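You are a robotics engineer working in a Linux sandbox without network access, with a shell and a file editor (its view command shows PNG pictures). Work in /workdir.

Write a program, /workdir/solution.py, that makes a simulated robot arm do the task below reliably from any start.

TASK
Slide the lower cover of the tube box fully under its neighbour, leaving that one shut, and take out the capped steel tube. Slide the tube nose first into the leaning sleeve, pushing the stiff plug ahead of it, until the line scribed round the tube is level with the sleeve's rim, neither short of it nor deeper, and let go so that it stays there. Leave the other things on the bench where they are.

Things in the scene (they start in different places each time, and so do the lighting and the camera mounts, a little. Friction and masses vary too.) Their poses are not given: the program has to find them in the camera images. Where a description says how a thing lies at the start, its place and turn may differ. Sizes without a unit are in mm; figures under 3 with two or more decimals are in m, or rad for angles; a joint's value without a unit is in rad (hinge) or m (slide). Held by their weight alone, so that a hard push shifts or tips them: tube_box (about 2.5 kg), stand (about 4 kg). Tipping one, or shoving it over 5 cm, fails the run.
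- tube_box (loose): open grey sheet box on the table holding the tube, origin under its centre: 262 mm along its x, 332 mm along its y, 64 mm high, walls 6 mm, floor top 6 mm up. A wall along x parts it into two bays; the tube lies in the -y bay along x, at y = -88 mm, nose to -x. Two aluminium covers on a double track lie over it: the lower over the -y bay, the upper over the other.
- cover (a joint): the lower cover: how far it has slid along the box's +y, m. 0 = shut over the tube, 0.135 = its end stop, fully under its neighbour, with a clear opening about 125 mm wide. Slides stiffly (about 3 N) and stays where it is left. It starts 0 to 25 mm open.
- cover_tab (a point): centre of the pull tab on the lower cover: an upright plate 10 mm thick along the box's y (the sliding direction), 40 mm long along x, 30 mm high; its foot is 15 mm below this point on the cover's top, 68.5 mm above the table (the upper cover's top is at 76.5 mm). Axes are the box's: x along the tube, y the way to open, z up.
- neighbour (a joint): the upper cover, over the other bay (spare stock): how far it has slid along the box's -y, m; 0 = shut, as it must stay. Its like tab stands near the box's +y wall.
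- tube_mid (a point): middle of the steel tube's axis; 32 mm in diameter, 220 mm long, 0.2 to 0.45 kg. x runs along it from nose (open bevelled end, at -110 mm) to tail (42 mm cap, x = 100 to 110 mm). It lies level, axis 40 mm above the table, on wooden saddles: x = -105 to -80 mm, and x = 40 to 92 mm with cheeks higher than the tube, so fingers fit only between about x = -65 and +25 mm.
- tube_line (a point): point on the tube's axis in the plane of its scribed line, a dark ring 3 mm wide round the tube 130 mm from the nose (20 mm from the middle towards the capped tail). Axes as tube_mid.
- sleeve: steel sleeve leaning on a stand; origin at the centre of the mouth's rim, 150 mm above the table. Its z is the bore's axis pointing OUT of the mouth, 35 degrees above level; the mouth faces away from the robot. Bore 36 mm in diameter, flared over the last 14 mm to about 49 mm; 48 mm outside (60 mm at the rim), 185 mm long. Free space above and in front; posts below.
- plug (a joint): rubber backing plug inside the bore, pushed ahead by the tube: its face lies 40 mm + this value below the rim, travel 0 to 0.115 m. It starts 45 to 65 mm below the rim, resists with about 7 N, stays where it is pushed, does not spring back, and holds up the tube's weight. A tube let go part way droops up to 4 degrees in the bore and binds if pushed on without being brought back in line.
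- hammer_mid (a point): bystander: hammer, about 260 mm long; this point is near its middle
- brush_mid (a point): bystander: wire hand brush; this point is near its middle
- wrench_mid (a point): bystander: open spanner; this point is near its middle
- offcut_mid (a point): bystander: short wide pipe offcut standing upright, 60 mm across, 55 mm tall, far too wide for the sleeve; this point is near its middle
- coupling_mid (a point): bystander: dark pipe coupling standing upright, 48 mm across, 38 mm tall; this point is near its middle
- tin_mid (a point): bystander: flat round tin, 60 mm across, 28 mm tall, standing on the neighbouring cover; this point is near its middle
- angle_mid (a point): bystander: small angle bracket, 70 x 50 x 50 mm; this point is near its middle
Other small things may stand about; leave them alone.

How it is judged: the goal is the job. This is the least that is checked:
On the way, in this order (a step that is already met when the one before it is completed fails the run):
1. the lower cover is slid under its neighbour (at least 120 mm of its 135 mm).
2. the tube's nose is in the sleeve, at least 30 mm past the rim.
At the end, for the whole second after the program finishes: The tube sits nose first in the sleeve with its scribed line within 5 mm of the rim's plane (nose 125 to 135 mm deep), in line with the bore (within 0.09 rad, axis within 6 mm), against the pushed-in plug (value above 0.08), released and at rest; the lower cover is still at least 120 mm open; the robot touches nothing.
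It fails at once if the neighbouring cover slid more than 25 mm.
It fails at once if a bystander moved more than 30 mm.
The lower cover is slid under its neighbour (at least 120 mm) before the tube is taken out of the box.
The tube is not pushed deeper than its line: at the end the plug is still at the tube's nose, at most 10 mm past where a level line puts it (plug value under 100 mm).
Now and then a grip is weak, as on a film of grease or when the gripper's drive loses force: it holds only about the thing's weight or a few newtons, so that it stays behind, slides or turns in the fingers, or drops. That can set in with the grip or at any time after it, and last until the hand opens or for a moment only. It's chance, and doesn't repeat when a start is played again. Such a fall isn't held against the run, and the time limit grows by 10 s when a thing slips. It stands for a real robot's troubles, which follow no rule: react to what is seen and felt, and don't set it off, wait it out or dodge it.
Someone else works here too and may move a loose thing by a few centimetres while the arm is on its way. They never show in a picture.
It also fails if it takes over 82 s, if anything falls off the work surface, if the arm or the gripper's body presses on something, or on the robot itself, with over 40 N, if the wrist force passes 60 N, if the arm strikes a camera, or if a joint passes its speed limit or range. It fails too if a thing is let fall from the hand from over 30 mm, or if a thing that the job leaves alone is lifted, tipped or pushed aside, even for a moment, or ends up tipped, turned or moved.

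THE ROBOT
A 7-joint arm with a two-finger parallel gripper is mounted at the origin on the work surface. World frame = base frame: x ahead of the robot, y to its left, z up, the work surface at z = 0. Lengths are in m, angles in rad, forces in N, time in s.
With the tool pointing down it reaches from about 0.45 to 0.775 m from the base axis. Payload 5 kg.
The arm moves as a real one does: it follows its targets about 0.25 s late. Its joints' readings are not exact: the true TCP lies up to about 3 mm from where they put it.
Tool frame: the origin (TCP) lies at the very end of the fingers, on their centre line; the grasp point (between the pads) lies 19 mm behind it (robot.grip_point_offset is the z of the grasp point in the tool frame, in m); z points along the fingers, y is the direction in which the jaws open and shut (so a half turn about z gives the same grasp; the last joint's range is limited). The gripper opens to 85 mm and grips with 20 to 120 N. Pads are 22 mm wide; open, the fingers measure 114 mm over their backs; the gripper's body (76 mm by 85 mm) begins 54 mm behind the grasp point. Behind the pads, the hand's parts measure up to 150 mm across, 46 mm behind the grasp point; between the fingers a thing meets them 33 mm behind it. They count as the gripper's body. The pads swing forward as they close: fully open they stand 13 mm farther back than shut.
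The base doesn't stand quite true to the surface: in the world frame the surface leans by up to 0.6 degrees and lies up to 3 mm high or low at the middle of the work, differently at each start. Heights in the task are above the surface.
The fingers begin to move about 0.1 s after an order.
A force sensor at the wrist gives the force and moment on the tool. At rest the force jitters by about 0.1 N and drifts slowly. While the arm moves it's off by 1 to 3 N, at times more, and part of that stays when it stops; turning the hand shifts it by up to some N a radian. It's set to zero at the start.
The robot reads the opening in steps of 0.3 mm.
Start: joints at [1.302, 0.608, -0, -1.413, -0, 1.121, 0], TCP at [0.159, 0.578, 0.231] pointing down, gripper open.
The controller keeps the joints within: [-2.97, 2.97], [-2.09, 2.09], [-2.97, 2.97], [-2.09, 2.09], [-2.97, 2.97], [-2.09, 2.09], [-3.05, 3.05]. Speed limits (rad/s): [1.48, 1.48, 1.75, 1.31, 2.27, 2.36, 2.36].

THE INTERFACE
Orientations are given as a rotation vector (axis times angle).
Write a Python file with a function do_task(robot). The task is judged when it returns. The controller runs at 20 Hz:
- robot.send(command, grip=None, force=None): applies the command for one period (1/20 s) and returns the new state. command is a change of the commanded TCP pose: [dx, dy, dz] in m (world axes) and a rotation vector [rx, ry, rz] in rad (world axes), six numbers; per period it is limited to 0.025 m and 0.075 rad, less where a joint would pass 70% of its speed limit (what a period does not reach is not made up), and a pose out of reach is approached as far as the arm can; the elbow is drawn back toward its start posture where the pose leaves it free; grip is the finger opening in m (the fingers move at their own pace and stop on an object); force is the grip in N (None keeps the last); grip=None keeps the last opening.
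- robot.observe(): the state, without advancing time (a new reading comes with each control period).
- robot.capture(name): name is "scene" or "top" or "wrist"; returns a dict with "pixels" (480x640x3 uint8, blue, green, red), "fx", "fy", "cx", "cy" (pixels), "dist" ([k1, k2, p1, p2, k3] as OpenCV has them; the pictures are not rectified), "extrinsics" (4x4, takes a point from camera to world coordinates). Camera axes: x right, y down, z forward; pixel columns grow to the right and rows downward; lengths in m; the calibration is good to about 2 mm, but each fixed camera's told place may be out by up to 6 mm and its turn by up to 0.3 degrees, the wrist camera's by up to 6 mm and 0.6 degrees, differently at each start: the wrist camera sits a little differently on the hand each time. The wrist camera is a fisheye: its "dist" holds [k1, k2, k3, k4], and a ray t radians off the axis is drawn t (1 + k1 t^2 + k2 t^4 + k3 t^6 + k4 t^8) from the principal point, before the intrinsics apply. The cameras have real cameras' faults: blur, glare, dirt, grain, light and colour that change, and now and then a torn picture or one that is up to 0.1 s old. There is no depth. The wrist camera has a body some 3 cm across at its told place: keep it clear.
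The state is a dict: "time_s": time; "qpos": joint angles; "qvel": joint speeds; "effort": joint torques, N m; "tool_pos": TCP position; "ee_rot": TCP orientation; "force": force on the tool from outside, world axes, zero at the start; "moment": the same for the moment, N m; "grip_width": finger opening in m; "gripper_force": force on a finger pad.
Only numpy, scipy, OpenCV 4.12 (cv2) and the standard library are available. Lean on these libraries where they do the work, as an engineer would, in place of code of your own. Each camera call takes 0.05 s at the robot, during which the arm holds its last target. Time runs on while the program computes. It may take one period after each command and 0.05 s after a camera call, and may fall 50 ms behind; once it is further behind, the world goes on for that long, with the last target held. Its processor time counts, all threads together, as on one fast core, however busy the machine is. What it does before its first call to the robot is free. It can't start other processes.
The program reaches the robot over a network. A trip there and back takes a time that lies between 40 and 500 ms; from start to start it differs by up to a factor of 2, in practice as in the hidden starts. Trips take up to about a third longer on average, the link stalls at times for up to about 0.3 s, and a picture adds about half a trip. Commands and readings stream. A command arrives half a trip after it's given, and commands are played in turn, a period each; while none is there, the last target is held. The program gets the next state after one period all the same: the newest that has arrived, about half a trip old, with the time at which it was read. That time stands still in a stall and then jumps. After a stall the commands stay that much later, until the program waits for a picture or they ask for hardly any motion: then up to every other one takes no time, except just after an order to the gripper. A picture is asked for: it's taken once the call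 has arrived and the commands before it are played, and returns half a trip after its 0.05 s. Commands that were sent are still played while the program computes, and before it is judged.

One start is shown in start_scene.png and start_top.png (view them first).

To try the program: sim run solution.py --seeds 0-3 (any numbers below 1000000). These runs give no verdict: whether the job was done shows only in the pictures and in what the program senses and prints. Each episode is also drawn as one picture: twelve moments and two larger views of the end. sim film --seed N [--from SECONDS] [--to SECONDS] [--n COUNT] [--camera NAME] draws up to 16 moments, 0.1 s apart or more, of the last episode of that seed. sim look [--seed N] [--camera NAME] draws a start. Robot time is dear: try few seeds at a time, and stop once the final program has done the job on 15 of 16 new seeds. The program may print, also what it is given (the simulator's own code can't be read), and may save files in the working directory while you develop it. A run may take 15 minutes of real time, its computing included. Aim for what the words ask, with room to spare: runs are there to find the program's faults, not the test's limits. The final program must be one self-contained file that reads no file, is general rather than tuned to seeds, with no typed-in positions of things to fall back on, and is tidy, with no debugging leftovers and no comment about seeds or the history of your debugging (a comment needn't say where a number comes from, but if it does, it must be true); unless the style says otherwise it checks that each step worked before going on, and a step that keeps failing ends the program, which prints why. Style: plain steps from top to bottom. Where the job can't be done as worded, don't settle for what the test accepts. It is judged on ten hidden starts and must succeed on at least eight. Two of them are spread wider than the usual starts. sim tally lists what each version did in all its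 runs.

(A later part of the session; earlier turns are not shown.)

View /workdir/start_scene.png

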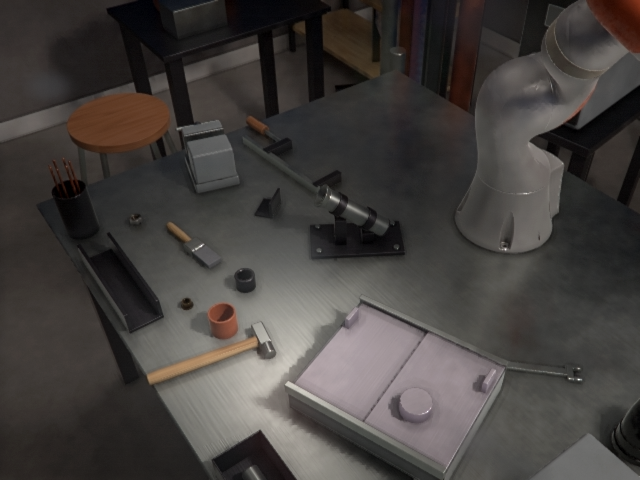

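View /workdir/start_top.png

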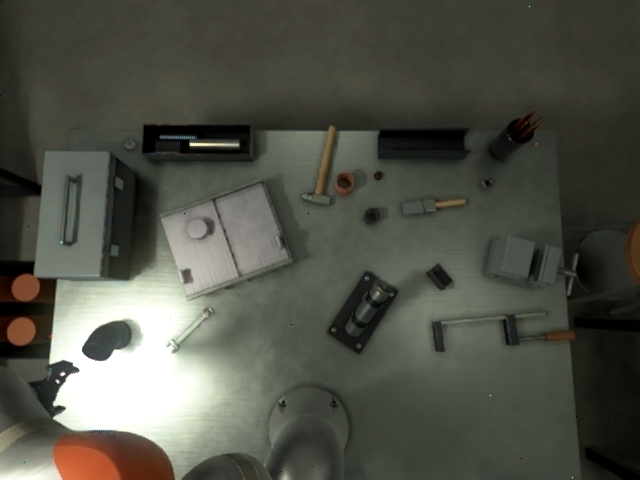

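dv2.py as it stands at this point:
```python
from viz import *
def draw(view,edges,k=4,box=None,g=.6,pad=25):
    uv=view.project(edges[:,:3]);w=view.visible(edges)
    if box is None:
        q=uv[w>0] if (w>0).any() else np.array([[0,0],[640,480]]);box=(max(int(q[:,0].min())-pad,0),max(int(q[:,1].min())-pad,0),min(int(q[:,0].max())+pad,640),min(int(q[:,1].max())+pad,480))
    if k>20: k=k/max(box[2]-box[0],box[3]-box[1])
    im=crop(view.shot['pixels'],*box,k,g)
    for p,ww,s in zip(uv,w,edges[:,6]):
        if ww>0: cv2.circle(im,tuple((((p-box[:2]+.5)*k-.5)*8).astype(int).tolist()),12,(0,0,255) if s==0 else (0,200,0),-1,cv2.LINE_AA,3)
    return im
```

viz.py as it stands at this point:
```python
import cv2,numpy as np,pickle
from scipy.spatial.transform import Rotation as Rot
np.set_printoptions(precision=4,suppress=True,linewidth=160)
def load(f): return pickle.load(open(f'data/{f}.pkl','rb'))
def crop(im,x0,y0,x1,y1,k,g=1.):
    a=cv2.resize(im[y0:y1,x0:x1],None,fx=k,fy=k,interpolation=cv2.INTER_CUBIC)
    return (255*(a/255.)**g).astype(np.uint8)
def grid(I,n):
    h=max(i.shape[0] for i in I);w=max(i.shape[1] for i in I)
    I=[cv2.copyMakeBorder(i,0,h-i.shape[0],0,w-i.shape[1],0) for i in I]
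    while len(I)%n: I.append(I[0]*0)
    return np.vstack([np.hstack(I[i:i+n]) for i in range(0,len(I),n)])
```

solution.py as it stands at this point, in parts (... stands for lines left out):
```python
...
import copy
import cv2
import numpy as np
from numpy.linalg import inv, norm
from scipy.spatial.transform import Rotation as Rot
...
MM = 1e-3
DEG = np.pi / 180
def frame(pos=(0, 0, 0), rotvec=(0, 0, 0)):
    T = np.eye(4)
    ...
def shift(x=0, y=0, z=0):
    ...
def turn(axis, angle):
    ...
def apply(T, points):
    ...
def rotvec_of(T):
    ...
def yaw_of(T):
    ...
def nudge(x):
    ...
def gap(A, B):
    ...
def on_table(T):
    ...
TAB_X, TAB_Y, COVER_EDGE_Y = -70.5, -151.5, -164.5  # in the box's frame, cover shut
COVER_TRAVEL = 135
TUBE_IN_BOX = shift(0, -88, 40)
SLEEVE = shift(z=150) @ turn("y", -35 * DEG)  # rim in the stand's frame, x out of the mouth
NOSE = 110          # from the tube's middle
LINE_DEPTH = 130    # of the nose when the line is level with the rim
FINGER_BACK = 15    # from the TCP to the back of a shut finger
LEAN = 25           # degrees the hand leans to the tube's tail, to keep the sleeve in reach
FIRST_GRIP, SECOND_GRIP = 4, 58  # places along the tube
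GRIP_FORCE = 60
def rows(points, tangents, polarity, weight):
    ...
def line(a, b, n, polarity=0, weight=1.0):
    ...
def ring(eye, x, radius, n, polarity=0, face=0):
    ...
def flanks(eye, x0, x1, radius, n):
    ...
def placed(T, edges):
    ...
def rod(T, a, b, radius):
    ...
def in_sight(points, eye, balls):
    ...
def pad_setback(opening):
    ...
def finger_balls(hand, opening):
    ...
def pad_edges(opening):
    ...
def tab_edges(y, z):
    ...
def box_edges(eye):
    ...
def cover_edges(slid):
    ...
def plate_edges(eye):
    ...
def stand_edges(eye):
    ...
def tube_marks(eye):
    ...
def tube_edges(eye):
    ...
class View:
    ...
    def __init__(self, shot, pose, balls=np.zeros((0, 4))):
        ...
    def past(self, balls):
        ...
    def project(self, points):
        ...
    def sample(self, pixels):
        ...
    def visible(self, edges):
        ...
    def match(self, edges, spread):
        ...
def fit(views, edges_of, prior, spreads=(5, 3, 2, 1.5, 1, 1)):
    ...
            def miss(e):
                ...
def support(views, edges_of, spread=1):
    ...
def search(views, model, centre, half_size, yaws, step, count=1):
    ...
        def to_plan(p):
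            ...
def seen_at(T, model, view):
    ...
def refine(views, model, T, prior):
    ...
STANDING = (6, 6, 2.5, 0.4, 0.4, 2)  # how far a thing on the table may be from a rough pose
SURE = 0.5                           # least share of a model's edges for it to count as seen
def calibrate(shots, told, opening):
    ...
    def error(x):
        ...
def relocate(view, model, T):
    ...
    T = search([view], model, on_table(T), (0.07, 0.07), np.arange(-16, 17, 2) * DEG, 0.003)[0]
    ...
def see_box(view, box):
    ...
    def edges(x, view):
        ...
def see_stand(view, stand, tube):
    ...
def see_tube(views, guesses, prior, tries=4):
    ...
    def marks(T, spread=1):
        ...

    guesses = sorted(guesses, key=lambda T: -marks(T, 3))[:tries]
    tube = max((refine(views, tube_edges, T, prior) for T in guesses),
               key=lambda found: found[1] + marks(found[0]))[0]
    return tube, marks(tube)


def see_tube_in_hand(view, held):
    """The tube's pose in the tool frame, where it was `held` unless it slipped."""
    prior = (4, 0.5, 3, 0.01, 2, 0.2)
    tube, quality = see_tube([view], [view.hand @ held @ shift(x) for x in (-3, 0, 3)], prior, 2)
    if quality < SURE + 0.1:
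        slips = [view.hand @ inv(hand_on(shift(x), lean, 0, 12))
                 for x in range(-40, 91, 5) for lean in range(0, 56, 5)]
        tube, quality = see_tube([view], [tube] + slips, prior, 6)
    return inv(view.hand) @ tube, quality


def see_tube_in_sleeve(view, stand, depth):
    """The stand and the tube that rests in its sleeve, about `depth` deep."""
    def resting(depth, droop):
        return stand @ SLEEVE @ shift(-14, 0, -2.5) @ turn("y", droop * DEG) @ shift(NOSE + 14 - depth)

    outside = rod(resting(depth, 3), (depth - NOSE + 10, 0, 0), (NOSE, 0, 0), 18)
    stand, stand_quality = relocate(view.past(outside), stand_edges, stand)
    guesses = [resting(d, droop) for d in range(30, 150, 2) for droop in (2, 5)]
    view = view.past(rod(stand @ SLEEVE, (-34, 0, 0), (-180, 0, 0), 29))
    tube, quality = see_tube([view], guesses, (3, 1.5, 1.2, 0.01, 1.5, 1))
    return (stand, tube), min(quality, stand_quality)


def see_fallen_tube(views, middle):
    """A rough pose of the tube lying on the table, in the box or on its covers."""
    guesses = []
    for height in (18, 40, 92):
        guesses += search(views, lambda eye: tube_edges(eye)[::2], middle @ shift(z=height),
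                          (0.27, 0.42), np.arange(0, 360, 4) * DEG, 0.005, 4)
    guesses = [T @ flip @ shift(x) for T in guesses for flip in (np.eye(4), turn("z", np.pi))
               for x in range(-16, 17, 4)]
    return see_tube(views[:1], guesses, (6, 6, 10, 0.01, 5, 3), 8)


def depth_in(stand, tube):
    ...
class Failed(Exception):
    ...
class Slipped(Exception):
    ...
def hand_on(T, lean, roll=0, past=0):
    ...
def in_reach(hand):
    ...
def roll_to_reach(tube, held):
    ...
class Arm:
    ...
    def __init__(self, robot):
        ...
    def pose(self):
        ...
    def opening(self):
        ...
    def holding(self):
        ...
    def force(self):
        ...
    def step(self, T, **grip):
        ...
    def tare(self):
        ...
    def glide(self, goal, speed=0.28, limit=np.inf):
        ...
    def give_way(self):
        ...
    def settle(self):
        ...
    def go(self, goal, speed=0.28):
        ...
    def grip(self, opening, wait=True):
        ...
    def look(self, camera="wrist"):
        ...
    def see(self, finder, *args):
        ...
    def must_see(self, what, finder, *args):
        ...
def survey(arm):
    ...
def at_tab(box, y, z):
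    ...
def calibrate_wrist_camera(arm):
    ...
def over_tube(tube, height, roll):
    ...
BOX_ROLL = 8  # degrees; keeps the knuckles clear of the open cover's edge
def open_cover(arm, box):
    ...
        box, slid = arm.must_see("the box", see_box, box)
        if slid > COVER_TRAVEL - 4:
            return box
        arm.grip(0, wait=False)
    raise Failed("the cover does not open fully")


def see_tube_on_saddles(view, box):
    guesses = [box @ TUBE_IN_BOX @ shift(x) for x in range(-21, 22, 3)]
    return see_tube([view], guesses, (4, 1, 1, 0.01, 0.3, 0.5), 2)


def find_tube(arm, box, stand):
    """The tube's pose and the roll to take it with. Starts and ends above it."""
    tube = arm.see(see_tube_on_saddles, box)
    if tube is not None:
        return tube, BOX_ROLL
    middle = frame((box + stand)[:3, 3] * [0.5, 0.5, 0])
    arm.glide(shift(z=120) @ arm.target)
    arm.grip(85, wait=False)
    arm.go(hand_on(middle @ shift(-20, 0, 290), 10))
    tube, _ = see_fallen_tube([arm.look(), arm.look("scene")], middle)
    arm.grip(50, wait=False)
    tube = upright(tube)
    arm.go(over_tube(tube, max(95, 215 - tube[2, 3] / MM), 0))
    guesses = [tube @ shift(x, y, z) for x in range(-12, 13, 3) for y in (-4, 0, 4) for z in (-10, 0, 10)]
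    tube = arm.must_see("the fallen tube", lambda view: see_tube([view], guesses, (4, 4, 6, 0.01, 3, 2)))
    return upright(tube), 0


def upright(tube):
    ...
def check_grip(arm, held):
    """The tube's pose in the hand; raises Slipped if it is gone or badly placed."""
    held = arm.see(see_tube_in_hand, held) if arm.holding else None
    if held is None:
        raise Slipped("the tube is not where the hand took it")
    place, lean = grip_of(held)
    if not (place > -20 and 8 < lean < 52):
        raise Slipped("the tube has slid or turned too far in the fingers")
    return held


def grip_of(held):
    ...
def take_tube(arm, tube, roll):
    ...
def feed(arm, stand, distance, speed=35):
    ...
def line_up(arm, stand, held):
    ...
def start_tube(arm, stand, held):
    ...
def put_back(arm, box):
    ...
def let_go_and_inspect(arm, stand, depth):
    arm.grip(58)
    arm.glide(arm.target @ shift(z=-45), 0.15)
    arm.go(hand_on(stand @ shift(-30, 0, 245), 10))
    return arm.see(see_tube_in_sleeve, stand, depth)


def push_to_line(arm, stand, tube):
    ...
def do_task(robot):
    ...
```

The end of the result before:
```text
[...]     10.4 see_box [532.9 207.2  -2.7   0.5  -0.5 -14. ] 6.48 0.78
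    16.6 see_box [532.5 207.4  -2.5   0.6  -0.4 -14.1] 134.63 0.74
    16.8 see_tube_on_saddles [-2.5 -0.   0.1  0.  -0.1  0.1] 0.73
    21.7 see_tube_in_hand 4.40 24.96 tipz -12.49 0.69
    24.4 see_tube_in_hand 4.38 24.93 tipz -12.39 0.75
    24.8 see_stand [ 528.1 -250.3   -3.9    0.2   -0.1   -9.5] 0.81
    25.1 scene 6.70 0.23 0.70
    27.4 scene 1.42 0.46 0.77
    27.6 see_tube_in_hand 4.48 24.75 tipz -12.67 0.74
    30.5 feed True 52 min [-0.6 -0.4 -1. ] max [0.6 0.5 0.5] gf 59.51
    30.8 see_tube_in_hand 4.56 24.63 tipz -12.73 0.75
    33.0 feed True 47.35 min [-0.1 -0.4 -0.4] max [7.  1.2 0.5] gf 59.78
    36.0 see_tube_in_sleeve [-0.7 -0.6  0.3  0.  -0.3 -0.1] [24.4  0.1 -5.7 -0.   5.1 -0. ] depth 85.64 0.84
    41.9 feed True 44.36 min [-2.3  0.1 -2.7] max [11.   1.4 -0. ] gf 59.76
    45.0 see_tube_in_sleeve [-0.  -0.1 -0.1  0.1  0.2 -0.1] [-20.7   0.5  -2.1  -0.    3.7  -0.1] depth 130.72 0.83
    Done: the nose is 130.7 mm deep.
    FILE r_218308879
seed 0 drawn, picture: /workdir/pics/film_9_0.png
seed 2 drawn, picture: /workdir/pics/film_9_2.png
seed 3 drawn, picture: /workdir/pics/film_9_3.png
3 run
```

```bash
cd /workdir; cat > show.py <<'E'
import sys
from dv2 import *
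exec(open('solution.py').read())
def run(f):
    a,l,C=load(f);tool=lambda st:frame(st['tool_pos'],st['ee_rot'])
    M0=inv(tool(a[0]['state']))@a[0]['extrinsics'];M=[c for c in C if c[0]=='calibrate'][-1][2][0]
    def V(i):
        if a[i]['name']!='wrist': return View(a[i],a[i]['extrinsics'])
        H=a[i]['extrinsics']@inv(M0);v=View(a[i],H@M,finger_balls(H,a[i]['state']['grip_width']/MM));v.hand=H;return v
    return a,l,C,V
def overlay(v,n,r,k=640):
    if n=='see_box': E=np.vstack([seen_at(r[0][0],box_edges,v),placed(r[0][0],cover_edges(r[0][1]))])
    elif n=='see_stand': E=seen_at(r[0],stand_edges,v)
    elif n in('see_tube_on_saddles','see_fallen_tube'): E=seen_at(r[0],tube_edges,v)
    elif n=='see_tube_in_hand': E=seen_at(v.hand@r[0],tube_edges,v)
    elif n=='see_tube_in_sleeve': E=np.vstack([seen_at(r[0][0],stand_edges,v),seen_at(r[0][1],tube_edges,v)])
    else: return None
    return draw(v,E,k,g=.9)
if __name__=='__main__':
    o=[]
    for f in sys.argv[2:]:
        a,l,C,V=run(f)
        for n,i,r,_ in C:
            if any(k in n for k in sys.argv[1].split(',')):
                im=overlay(V(i-(n=='see_fallen_tube')),n,r)
                if im is not None:o.append(im)
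    cv2.imwrite('m.png',grid(o,3))
E
python3 show.py box r_218260893 r_218388695 r_218308879
```

View /workdir/m.png

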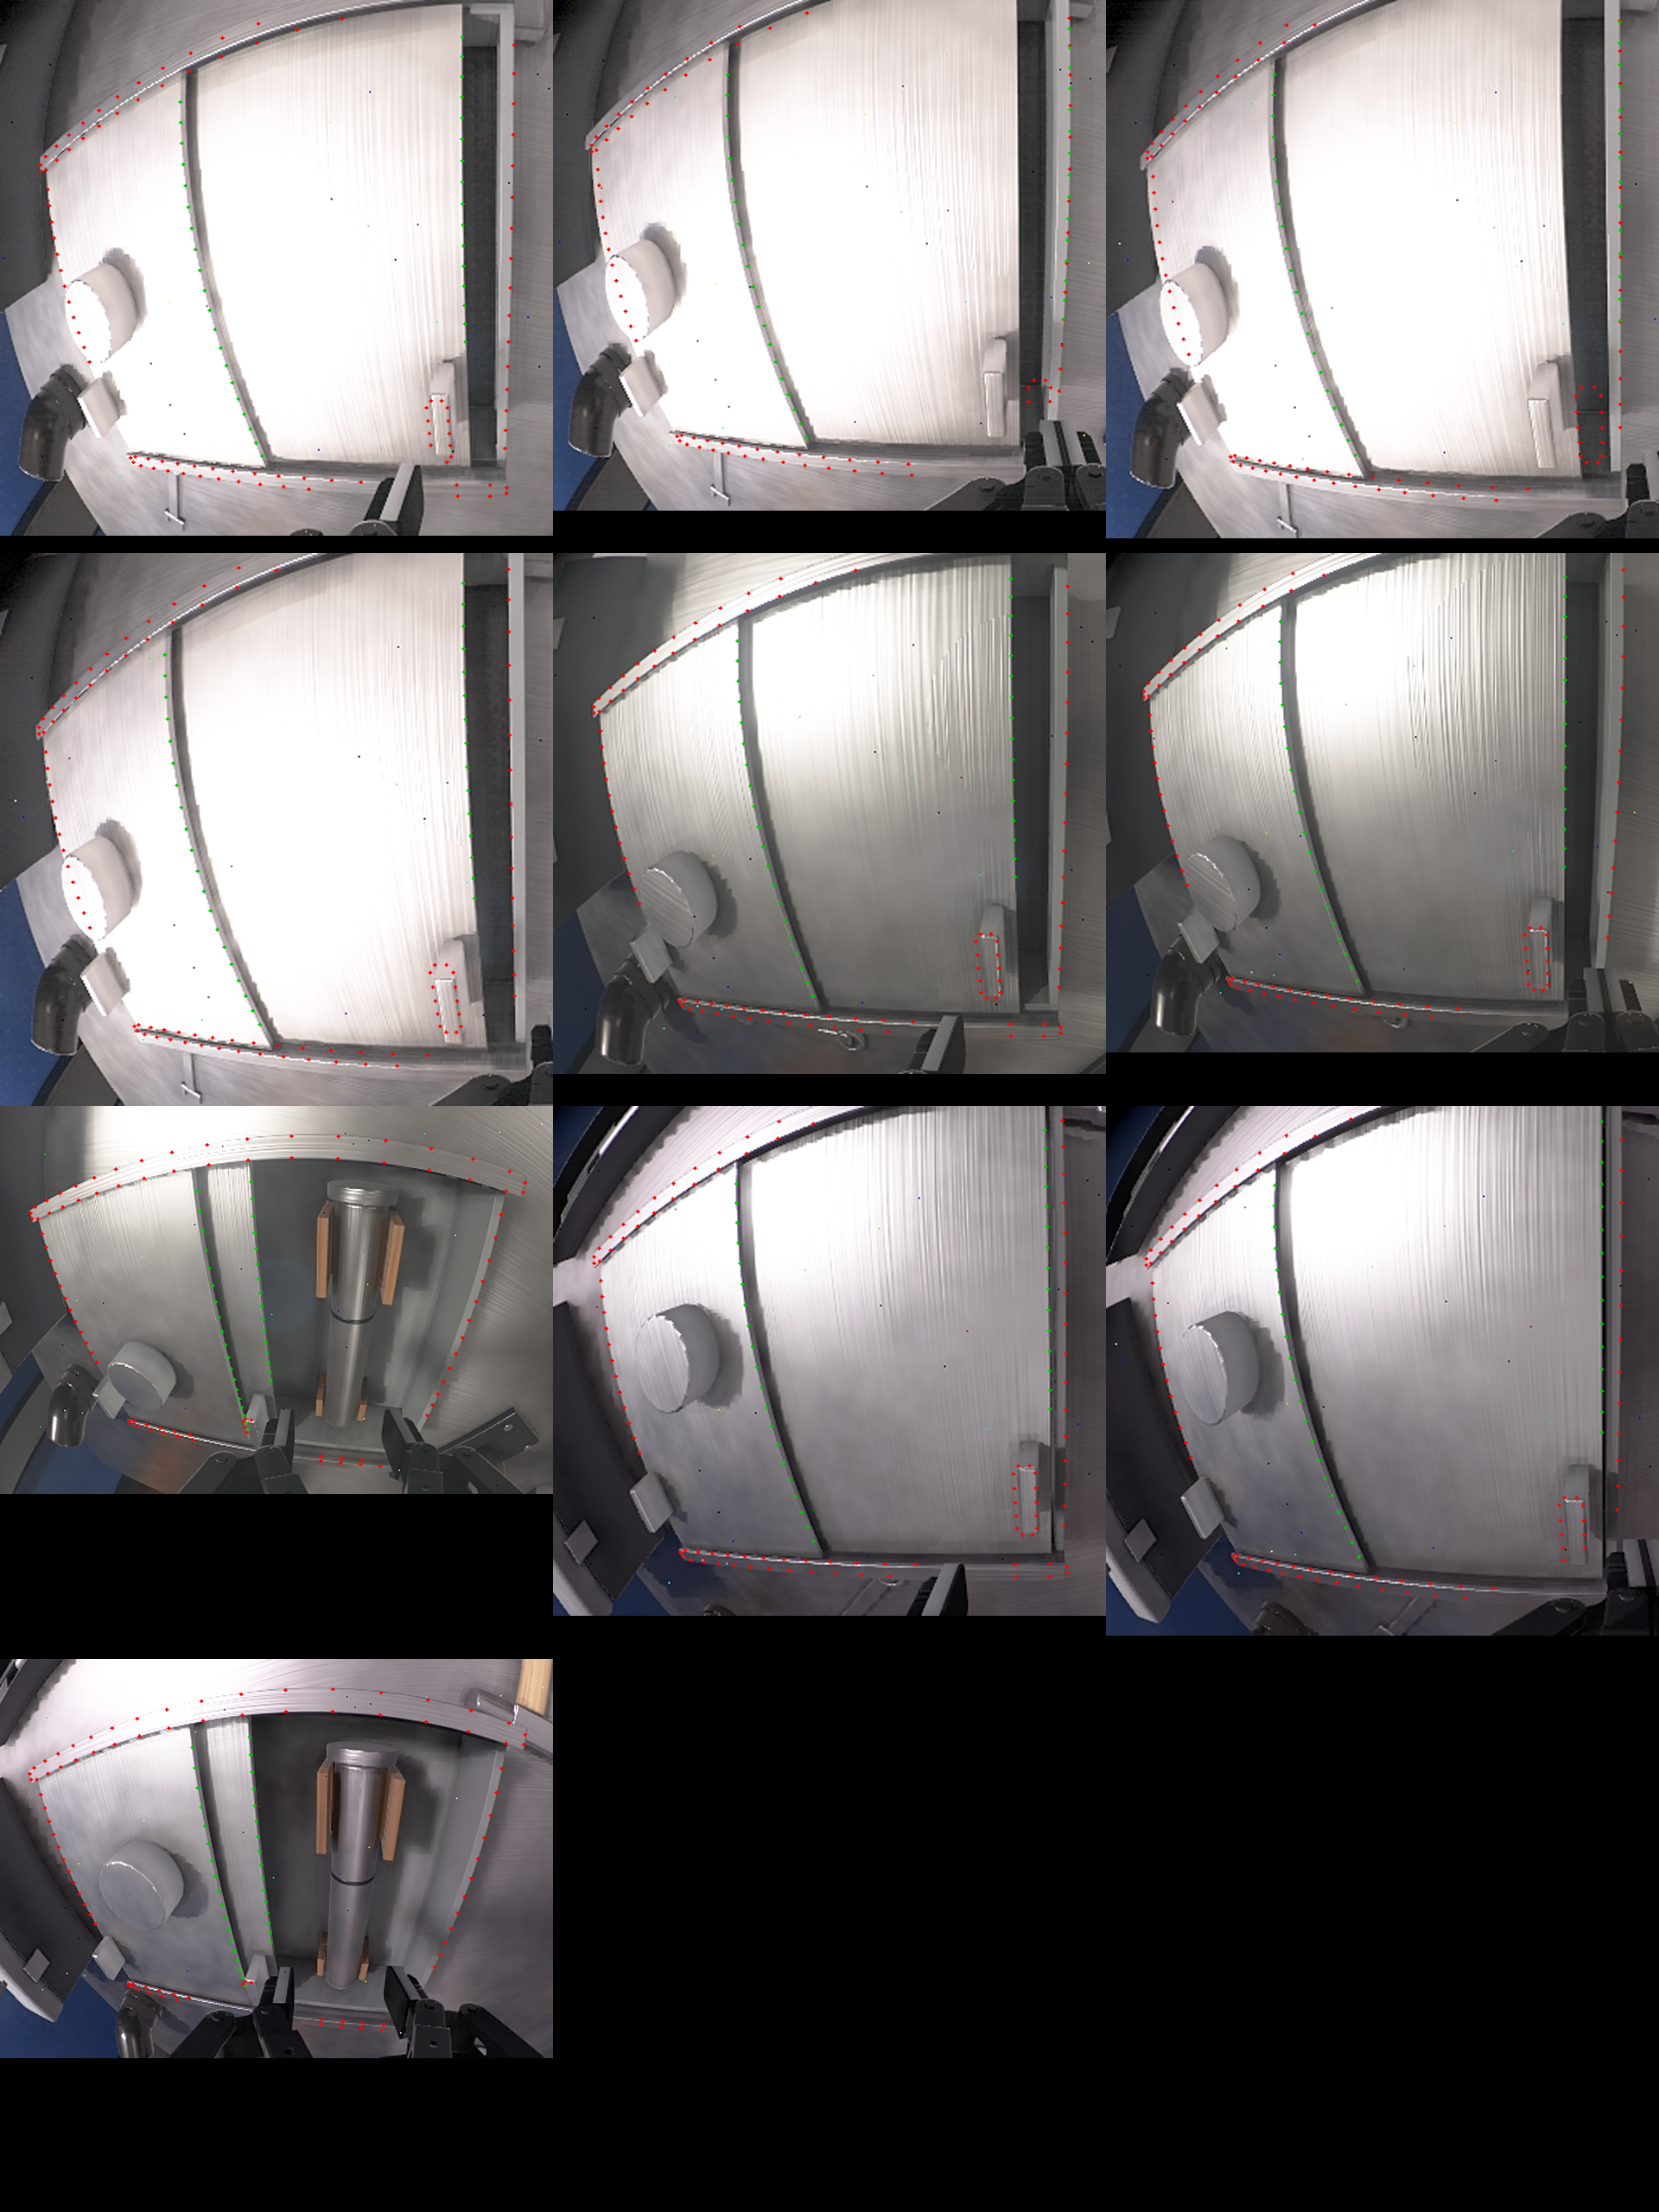

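```bash
cd /workdir; python3 -c "
from viz import *
a,l,C=load('r_218308879')
for s,c,k in l[:330:3]: print('%.2f'%s['time_s'],'cmd %.1f'%(np.linalg.norm(c[:3])*1e3),'qv %.4f'%abs(s['qvel']).max(),(s['tool_pos']*1e3).round(1),s['force'].round(1),round(s['grip_width']*1e3),k)
print([(c['name'],round(c['state']['time_s'],2)) for c in a])
a,l,C=load('r_218388695')
for s,c,k in l[::3]:
  if 42<s['time_s']<47: print('%.2f'%s['time_s'],s['force'].round(1),round(s['grip_width']*1e3,1),round(s['gripper_force'],1))
"
```

```text
1.41 cmd 2.1 qv 0.0014 [159.3 578.4 231.3] [ 0.  -0.  -0.1] 85 {}
1.56 cmd 8.5 qv 0.0163 [159.4 578.3 231.3] [-0.3  0.2 -0. ] 85 {}
1.71 cmd 12.7 qv 0.1584 [161.5 574.  230.5] [-0.3  0.6  0.2] 85 {}
1.87 cmd 12.7 qv 0.3672 [169.7 558.4 227.5] [-0.5  0.6 -0.5] 85 {}
2.02 cmd 12.7 qv 0.4643 [183.3 532.7 222.7] [-0.6  1.1  0.3] 85 {}
2.16 cmd 12.7 qv 0.4722 [198.5 503.6 217.2] [-0.5 -0.1 -0.3] 85 {}
2.32 cmd 12.7 qv 0.4395 [216.3 469.  210.8] [ 0.9 -0.6 -0.6] 85 {}
2.46 cmd 12.7 qv 0.3974 [232.3 437.5 204.9] [-0.4 -0.3  0.8] 85 {}
2.61 cmd 12.7 qv 0.3705 [249.3 403.9 198.6] [ 0.3 -0.4 -1.2] 85 {}
2.76 cmd 12.7 qv 0.3937 [266.3 370.2 192.3] [ 0.6 -0.3  0.2] 85 {}
2.92 cmd 12.7 qv 0.4070 [284.3 334.7 185.6] [-0.2 -0.4 -1. ] 85 {}
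3.06 cmd 12.7 qv 0.4172 [300.2 303.  179.7] [-0.4 -1.4 -0.6] 85 {}
3.22 cmd 12.7 qv 0.4506 [318.1 267.5 173. ] [ 0.1 -1.8 -0.2] 85 {}
3.37 cmd 12.7 qv 0.4683 [335.  234.  166.8] [-0.4 -1.3 -1.2] 85 {}
3.52 cmd 12.7 qv 0.4744 [351.9 200.5 160.5] [-0.2 -0.4 -0.1] 85 {}
3.67 cmd 12.7 qv 0.4846 [368.8 167.  154.3] [ 0.3 -1.2 -0. ] 85 {}
3.81 cmd 6.4 qv 0.4985 [384.8 135.4 148.4] [ 0.9 -0.3 -0.3] 85 {}
3.96 cmd 0.0 qv 0.4586 [400.8 103.4 142.5] [ 0.6 -2.3 -0.2] 85 {}
4.12 cmd 0.0 qv 0.3030 [412.3  79.1 138.1] [ 1.1 -2.7 -0.7] 85 {}
4.27 cmd 0.0 qv 0.1694 [417.   68.3 136.1] [ 0.8 -1.8 -0.8] 85 {}
4.41 cmd 0.0 qv 0.1140 [418.7  64.6 135.4] [-0.1 -1.5 -0.5] 85 {}
4.56 cmd 0.0 qv 0.1063 [419.2  63.2 135.1] [-0.2 -1.3 -0.5] 85 {}
4.71 cmd 0.0 qv 0.1063 [419.4  62.8 135. ] [-0.2 -1.1 -0.4] 85 {}
4.86 cmd 0.0 qv 0.1017 [419.5  62.6 135. ] [-0.3 -1.  -0.4] 85 {}
5.01 cmd 0.0 qv 0.1008 [419.5  62.6 135. ] [-0.3 -1.1 -0.4] 85 {}
5.16 cmd 0.0 qv 0.0987 [419.5  62.6 135. ] [-0.3 -1.2 -0.4] 85 {}
5.31 cmd 0.0 qv 0.0891 [419.5  62.6 135. ] [-0.2 -1.1 -0.4] 85 {}
5.47 cmd 0.0 qv 0.0778 [419.5  62.6 135. ] [-0.3 -1.  -0.4] 85 {}
5.61 cmd 0.0 qv 0.0757 [419.5  62.6 135. ] [-0.2 -1.1 -0.4] 85 {}
5.76 cmd 0.0 qv 0.0750 [419.5  62.6 135. ] [-0.1 -1.  -0.4] 85 {}
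5.92 cmd 0.0 qv 0.0706 [419.5  62.6 135. ] [-0.2 -1.1 -0.5] 85 {}
6.07 cmd 0.0 qv 0.0648 [419.5  62.6 135. ] [-0.3 -1.  -0.4] 85 {}
6.20 cmd 0.0 qv 0.0642 [419.5  62.6 135. ] [-0.1 -1.1 -0.4] 85 {}
6.37 cmd 0.0 qv 0.0607 [419.5  62.6 135. ] [-0.2 -1.1 -0.4] 85 {}
7.20 cmd 1.7 qv 0.0047 [419.5  62.6 135. ] [-0.2 -1.  -0.4] 43 {}
7.32 cmd 6.6 qv 0.0074 [419.5  62.6 135. ] [-0.2 -1.  -0.2] 24 {}
7.50 cmd 1.7 qv 0.0800 [419.9  61.6 131.5] [ 0.3 -1.4 -0.5] 0 {}
7.64 cmd 0.0 qv 0.1502 [420.6  59.6 124.8] [-0.1 -1.3 -0.2] 0 {}
7.79 cmd 0.0 qv 0.1047 [421.4  57.1 116.3] [-0.3 -1.7 -0.9] 0 {}
7.94 cmd 0.0 qv 0.0473 [421.8  55.9 112. ] [-0.1 -1.3 -0.5] 0 {}
8.09 cmd 0.0 qv 0.0433 [422.   55.4 110.4] [-0.  -1.3 -0.4] 0 {}
8.25 cmd 0.0 qv 0.0403 [422.   55.3 109.9] [-0.1 -1.3 -0.6] 0 {}
8.39 cmd 0.0 qv 0.0394 [422.   55.3 109.8] [-0.1 -1.5 -0.5] 0 {}
8.55 cmd 0.0 qv 0.0403 [422.   55.2 109.7] [-0.1 -1.5 -0.6] 0 {}
8.69 cmd 0.0 qv 0.0365 [422.   55.2 109.7] [-0.1 -1.3 -0.6] 0 {}
8.83 cmd 0.0 qv 0.0357 [422.   55.2 109.7] [-0.1 -1.4 -0.4] 0 {}
8.98 cmd 0.0 qv 0.0336 [422.   55.2 109.7] [-0.  -1.4 -0.6] 0 {}
9.14 cmd 0.0 qv 0.0343 [422.   55.2 109.7] [-0.1 -1.4 -0.6] 0 {}
9.30 cmd 0.0 qv 0.0332 [422.   55.2 109.7] [-0.1 -1.3 -0.5] 0 {}
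9.45 cmd 0.0 qv 0.0313 [422.   55.2 109.7] [-0.1 -1.4 -0.5] 0 {}
9.60 cmd 0.0 qv 0.0316 [422.   55.2 109.7] [-0.2 -1.4 -0.5] 0 {}
9.74 cmd 0.0 qv 0.0301 [422.   55.2 109.7] [-0.1 -1.3 -0.6] 0 {}
9.90 cmd 0.0 qv 0.0248 [422.   55.2 109.7] [-0.1 -1.3 -0.5] 0 {}
10.46 cmd 0.5 qv 0.0072 [422.   55.2 109.7] [-0.2 -1.3 -0.5] 0 {}
10.61 cmd 2.2 qv 0.0053 [422.   55.2 109.6] [-0.  -1.3 -0.5] 0 {}
10.77 cmd 3.3 qv 0.0396 [422.1  55.3 108.3] [-0.1 -1.3 -0.4] 0 {}
10.91 cmd 3.3 qv 0.0873 [422.1  55.3 104.2] [-0.1 -1.3  0.1] 0 {}
11.07 cmd 2.2 qv 0.1227 [422.1  55.5  96.3] [ 0.  -1.1 -0.6] 0 {}
11.21 cmd 0.5 qv 0.1201 [422.1  55.7  88. ] [ 0.2 -1.1 -0.3] 0 {}
11.36 cmd 1.7 qv 0.0762 [422.   55.8  81.1] [-0.1 -1.1 -0.5] 0 {}
11.52 cmd 3.4 qv 0.0387 [422.   56.   76.6] [-0.1 -1.3 -0.9] 0 {}
11.66 cmd 3.4 qv 0.0512 [422.5  57.9  74.9] [-0.1 -1.8 -0.5] 0 {}
11.82 cmd 3.4 qv 0.0971 [424.   63.7  74.3] [-1.8 -7.5  0.1] 0 {}
11.97 cmd 3.4 qv 0.1174 [426.1  71.8  74.2] [-0.4 -4.2  2.8] 0 {}
12.11 cmd 3.4 qv 0.1249 [428.3  80.6  74.3] [ 0.1 -4.4  2.8] 0 {}
12.27 cmd 3.4 qv 0.1266 [431.   90.9  74.3] [ 0.8 -4.5  1.5] 0 {}
12.42 cmd 3.4 qv 0.1250 [433.5 100.8  74.4] [ 1.8 -4.7 -0.5] 0 {}
12.56 cmd 3.4 qv 0.1233 [435.9 110.2  74.5] [ 2.6 -4.8 -1.5] 0 {}
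12.71 cmd 3.4 qv 0.1210 [438.4 120.1  74.6] [ 2.2 -4.4 -1.9] 0 {}
12.87 cmd 3.4 qv 0.1208 [441.  130.6  74.7] [ 1.9 -4.7 -2.3] 0 {}
12.99 cmd 3.4 qv 0.1188 [443.  138.9  74.8] [ 2.  -4.6 -2.1] 0 {}
13.17 cmd 3.4 qv 0.1162 [445.9 150.5  74.9] [ 1.7 -4.6 -2.4] 0 {}
13.32 cmd 2.3 qv 0.1152 [448.4 160.5  75. ] [ 1.5 -5.2 -2.1] 0 {}
13.46 cmd 0.6 qv 0.1117 [450.7 169.9  75.1] [ 1.9 -4.7 -2. ] 0 {}
13.61 cmd 0.0 qv 0.0870 [452.9 178.8  75.2] [ 1.7 -4.6 -2.7] 0 {}
13.76 cmd 0.0 qv 0.0461 [454.3 184.7  75.3] [ 1.4 -4.4 -1.5] 0 {}
13.92 cmd 0.0 qv 0.0191 [454.9 187.3  75.3] [ 1.9 -4.1 -1.8] 0 {}
14.07 cmd 0.0 qv 0.0099 [455.  187.9  75.3] [-0.2 -6.5 -0.9] 0 {}
14.22 cmd 3.2 qv 0.0065 [455.  188.2  75.3] [-0.3 -6.5 -0.8] 0 {}
14.36 cmd 1.1 qv 0.0109 [455.  188.2  75.5] [-0.5 -3.7 -3.3] 0 {}
14.52 cmd 5.2 qv 0.0579 [455.2 186.1  78.2] [-0.3 -0.8 -0.6] 0 {}
14.66 cmd 5.3 qv 0.0639 [455.4 182.9  82.3] [-0.2 -1.6 -1. ] 0 {}
14.82 cmd 0.0 qv 0.1499 [455.5 181.1  90.8] [-0.2 -1.6 -1.1] 0 {'grip': 0.05, 'force': 60}
14.97 cmd 5.6 qv 0.1623 [455.7 180.6 104.4] [-0.4 -0.9 -0.2] 0 {}
15.11 cmd 11.2 qv 0.1151 [456.  180.1 113.7] [-0.2 -0.6  0.5] 11 {}
15.27 cmd 7.5 qv 0.3040 [460.7 175.2 117.9] [-1.6 -0.3 -0.2] 35 {}
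15.41 cmd 1.9 qv 0.5165 [473.  163.  118.8] [-0.3  0.3 -0.5] 50 {}
15.57 cmd 0.0 qv 0.4903 [490.9 144.8 118.7] [ 0.8 -2.1 -0.8] 50 {}
15.72 cmd 0.0 qv 0.2641 [502.6 132.2 118.6] [ 1.4 -2.5 -0.9] 50 {}
15.86 cmd 0.0 qv 0.1055 [507.3 126.8 118.6] [ 0.1 -1.7 -1.1] 50 {}
16.00 cmd 0.0 qv 0.0382 [509.1 124.8 118.7] [ 0.3 -1.5 -0.7] 50 {}
16.17 cmd 0.0 qv 0.0124 [509.7 124.1 118.8] [-0.1 -1.3 -0.8] 50 {}
16.93 cmd 2.2 qv 0.0009 [510.  123.8 118.8] [-0.2 -1.2 -0.6] 50 {}
17.09 cmd 5.6 qv 0.0159 [510.  123.8 118.4] [-0.1 -1.1 -0.1] 50 {}
17.23 cmd 4.4 qv 0.0840 [509.8 123.9 114.8] [ 0.3 -1.3 -0.2] 50 {}
17.39 cmd 1.1 qv 0.1556 [509.  124.1 103.5] [ 0.  -1.4 -0.6] 50 {}
17.54 cmd 1.4 qv 0.1241 [508.  124.3  91. ] [-0.4 -1.3 -1.4] 50 {}
17.69 cmd 2.9 qv 0.0691 [507.4 124.4  82.9] [ 0.2 -1.3 -0.5] 50 {}
17.85 cmd 2.9 qv 0.0673 [507.2 124.5  76.9] [-0.4 -0.5 -0.3] 50 {}
17.99 cmd 2.9 qv 0.0846 [507.1 124.5  70.4] [ 0.3 -1.2 -0.6] 50 {}
18.14 cmd 2.9 qv 0.0945 [507.1 124.5  62.4] [ 0.2 -1.9 -0.5] 50 {}
18.29 cmd 2.9 qv 0.0983 [507.1 124.5  53.9] [ 0.3 -0.8 -0.4] 50 {}
18.44 cmd 1.9 qv 0.1005 [507.1 124.5  45.3] [-0.1 -0.9 -0.5] 50 {}
18.60 cmd 0.5 qv 0.0928 [507.1 124.5  36.4] [ 0.2 -0.8 -0.7] 50 {}
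18.75 cmd 0.0 qv 0.0622 [507.  124.5  29.6] [-0.2 -1.1 -1.2] 50 {}
18.90 cmd 0.0 qv 0.0273 [507.  124.5  26. ] [ 0.1 -1.2 -0.8] 50 {}
19.05 cmd 0.0 qv 0.0092 [507.  124.5  24.6] [-0.  -1.2 -0.7] 50 {}
19.20 cmd 0.0 qv 0.0038 [507.  124.5  24.1] [ 0.  -1.3 -0.8] 50 {}
19.34 cmd 0.0 qv 0.0039 [507.  124.5  24. ] [-0.1 -1.3 -0.5] 38 {}
19.50 cmd 0.0 qv 0.0041 [507.1 124.5  24.2] [-0.1 -2.7  7.1] 30 {}
[('wrist', 0.14), ('top', 0.33), ('scene', 0.52), ('wrist', 6.62), ('wrist', 6.94), ('wrist', 10.26), ('wrist', 16.43), ('wrist', 16.77), ('wrist', 21.65), ('wrist', 24.37), ('wrist', 24.61), ('scene', 24.98), ('scene', 27.17), ('wrist', 27.56), ('wrist', 30.75), ('wrist', 35.72), ('wrist', 44.62)]
42.12 [-1.7 -0.3  0.1] 58.0 0.0
42.27 [-1.6 -0.5  0.1] 48.5 0.0
42.42 [-1.4 -0.5  2.5] 30.2 59.4
42.57 [-1.6 -0.7  2.8] 30.2 59.4
42.72 [-1.4 -0.8  2.8] 30.2 59.4
42.86 [-0.4 -1.2  1.3] 30.2 59.4
43.01 [ 0.1 -1.4 -1.4] 30.2 59.3
43.17 [-0.8 -1.  -1.5] 30.2 59.4
43.32 [-2.  -0.5 -2.7] 30.2 59.4
43.47 [ 1.9 -1.6  0.3] 30.2 59.4
43.62 [ 4.2 -2.9  2. ] 30.2 59.1
43.77 [ 3.9 -2.6  2.5] 30.2 59.1
43.80 [ 4.1 -2.4  2.3] 30.2 59.1
44.06 [ 1.9 -1.7  5.7] 30.2 58.8
44.21 [ 2.  -2.   5.7] 30.2 58.8
44.37 [ 1.9 -1.5  6.4] 30.2 58.8
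44.52 [ 1.6 -1.8  6.6] 30.2 58.8
44.67 [ 1.8 -1.1  6.4] 30.2 58.9
44.82 [ 1.7 -1.3  6.8] 30.2 59.1
44.96 [ 1.7 -1.8  6.7] 30.2 59.3
45.12 [ 1.9 -1.   6.7] 30.2 59.5
45.27 [ 1.6 -1.5  6.7] 30.2 59.7
45.42 [ 1.8 -1.   6.3] 30.2 59.8
45.49 [ 1.7 -1.1  6.1] 30.2 59.8
45.72 [ 1.5 -1.   6. ] 30.2 59.8
45.87 [ 1.9 -1.1  6.2] 30.2 59.8
46.02 [ 1.8 -1.   6.3] 30.2 59.8
46.17 [-1.5 -0.5  0. ] 47.2 0.0
46.32 [-1.4 -0.5 -0.1] 58.0 0.0
46.47 [-1.2 -0.8 -0.3] 58.0 0.0
46.62 [-1.4 -0.9 -1.2] 58.0 0.0
46.77 [-2.1 -0.4 -0.3] 58.0 0.0
46.92 [-1.3 -0.9 -0. ] 58.0 0.0
```

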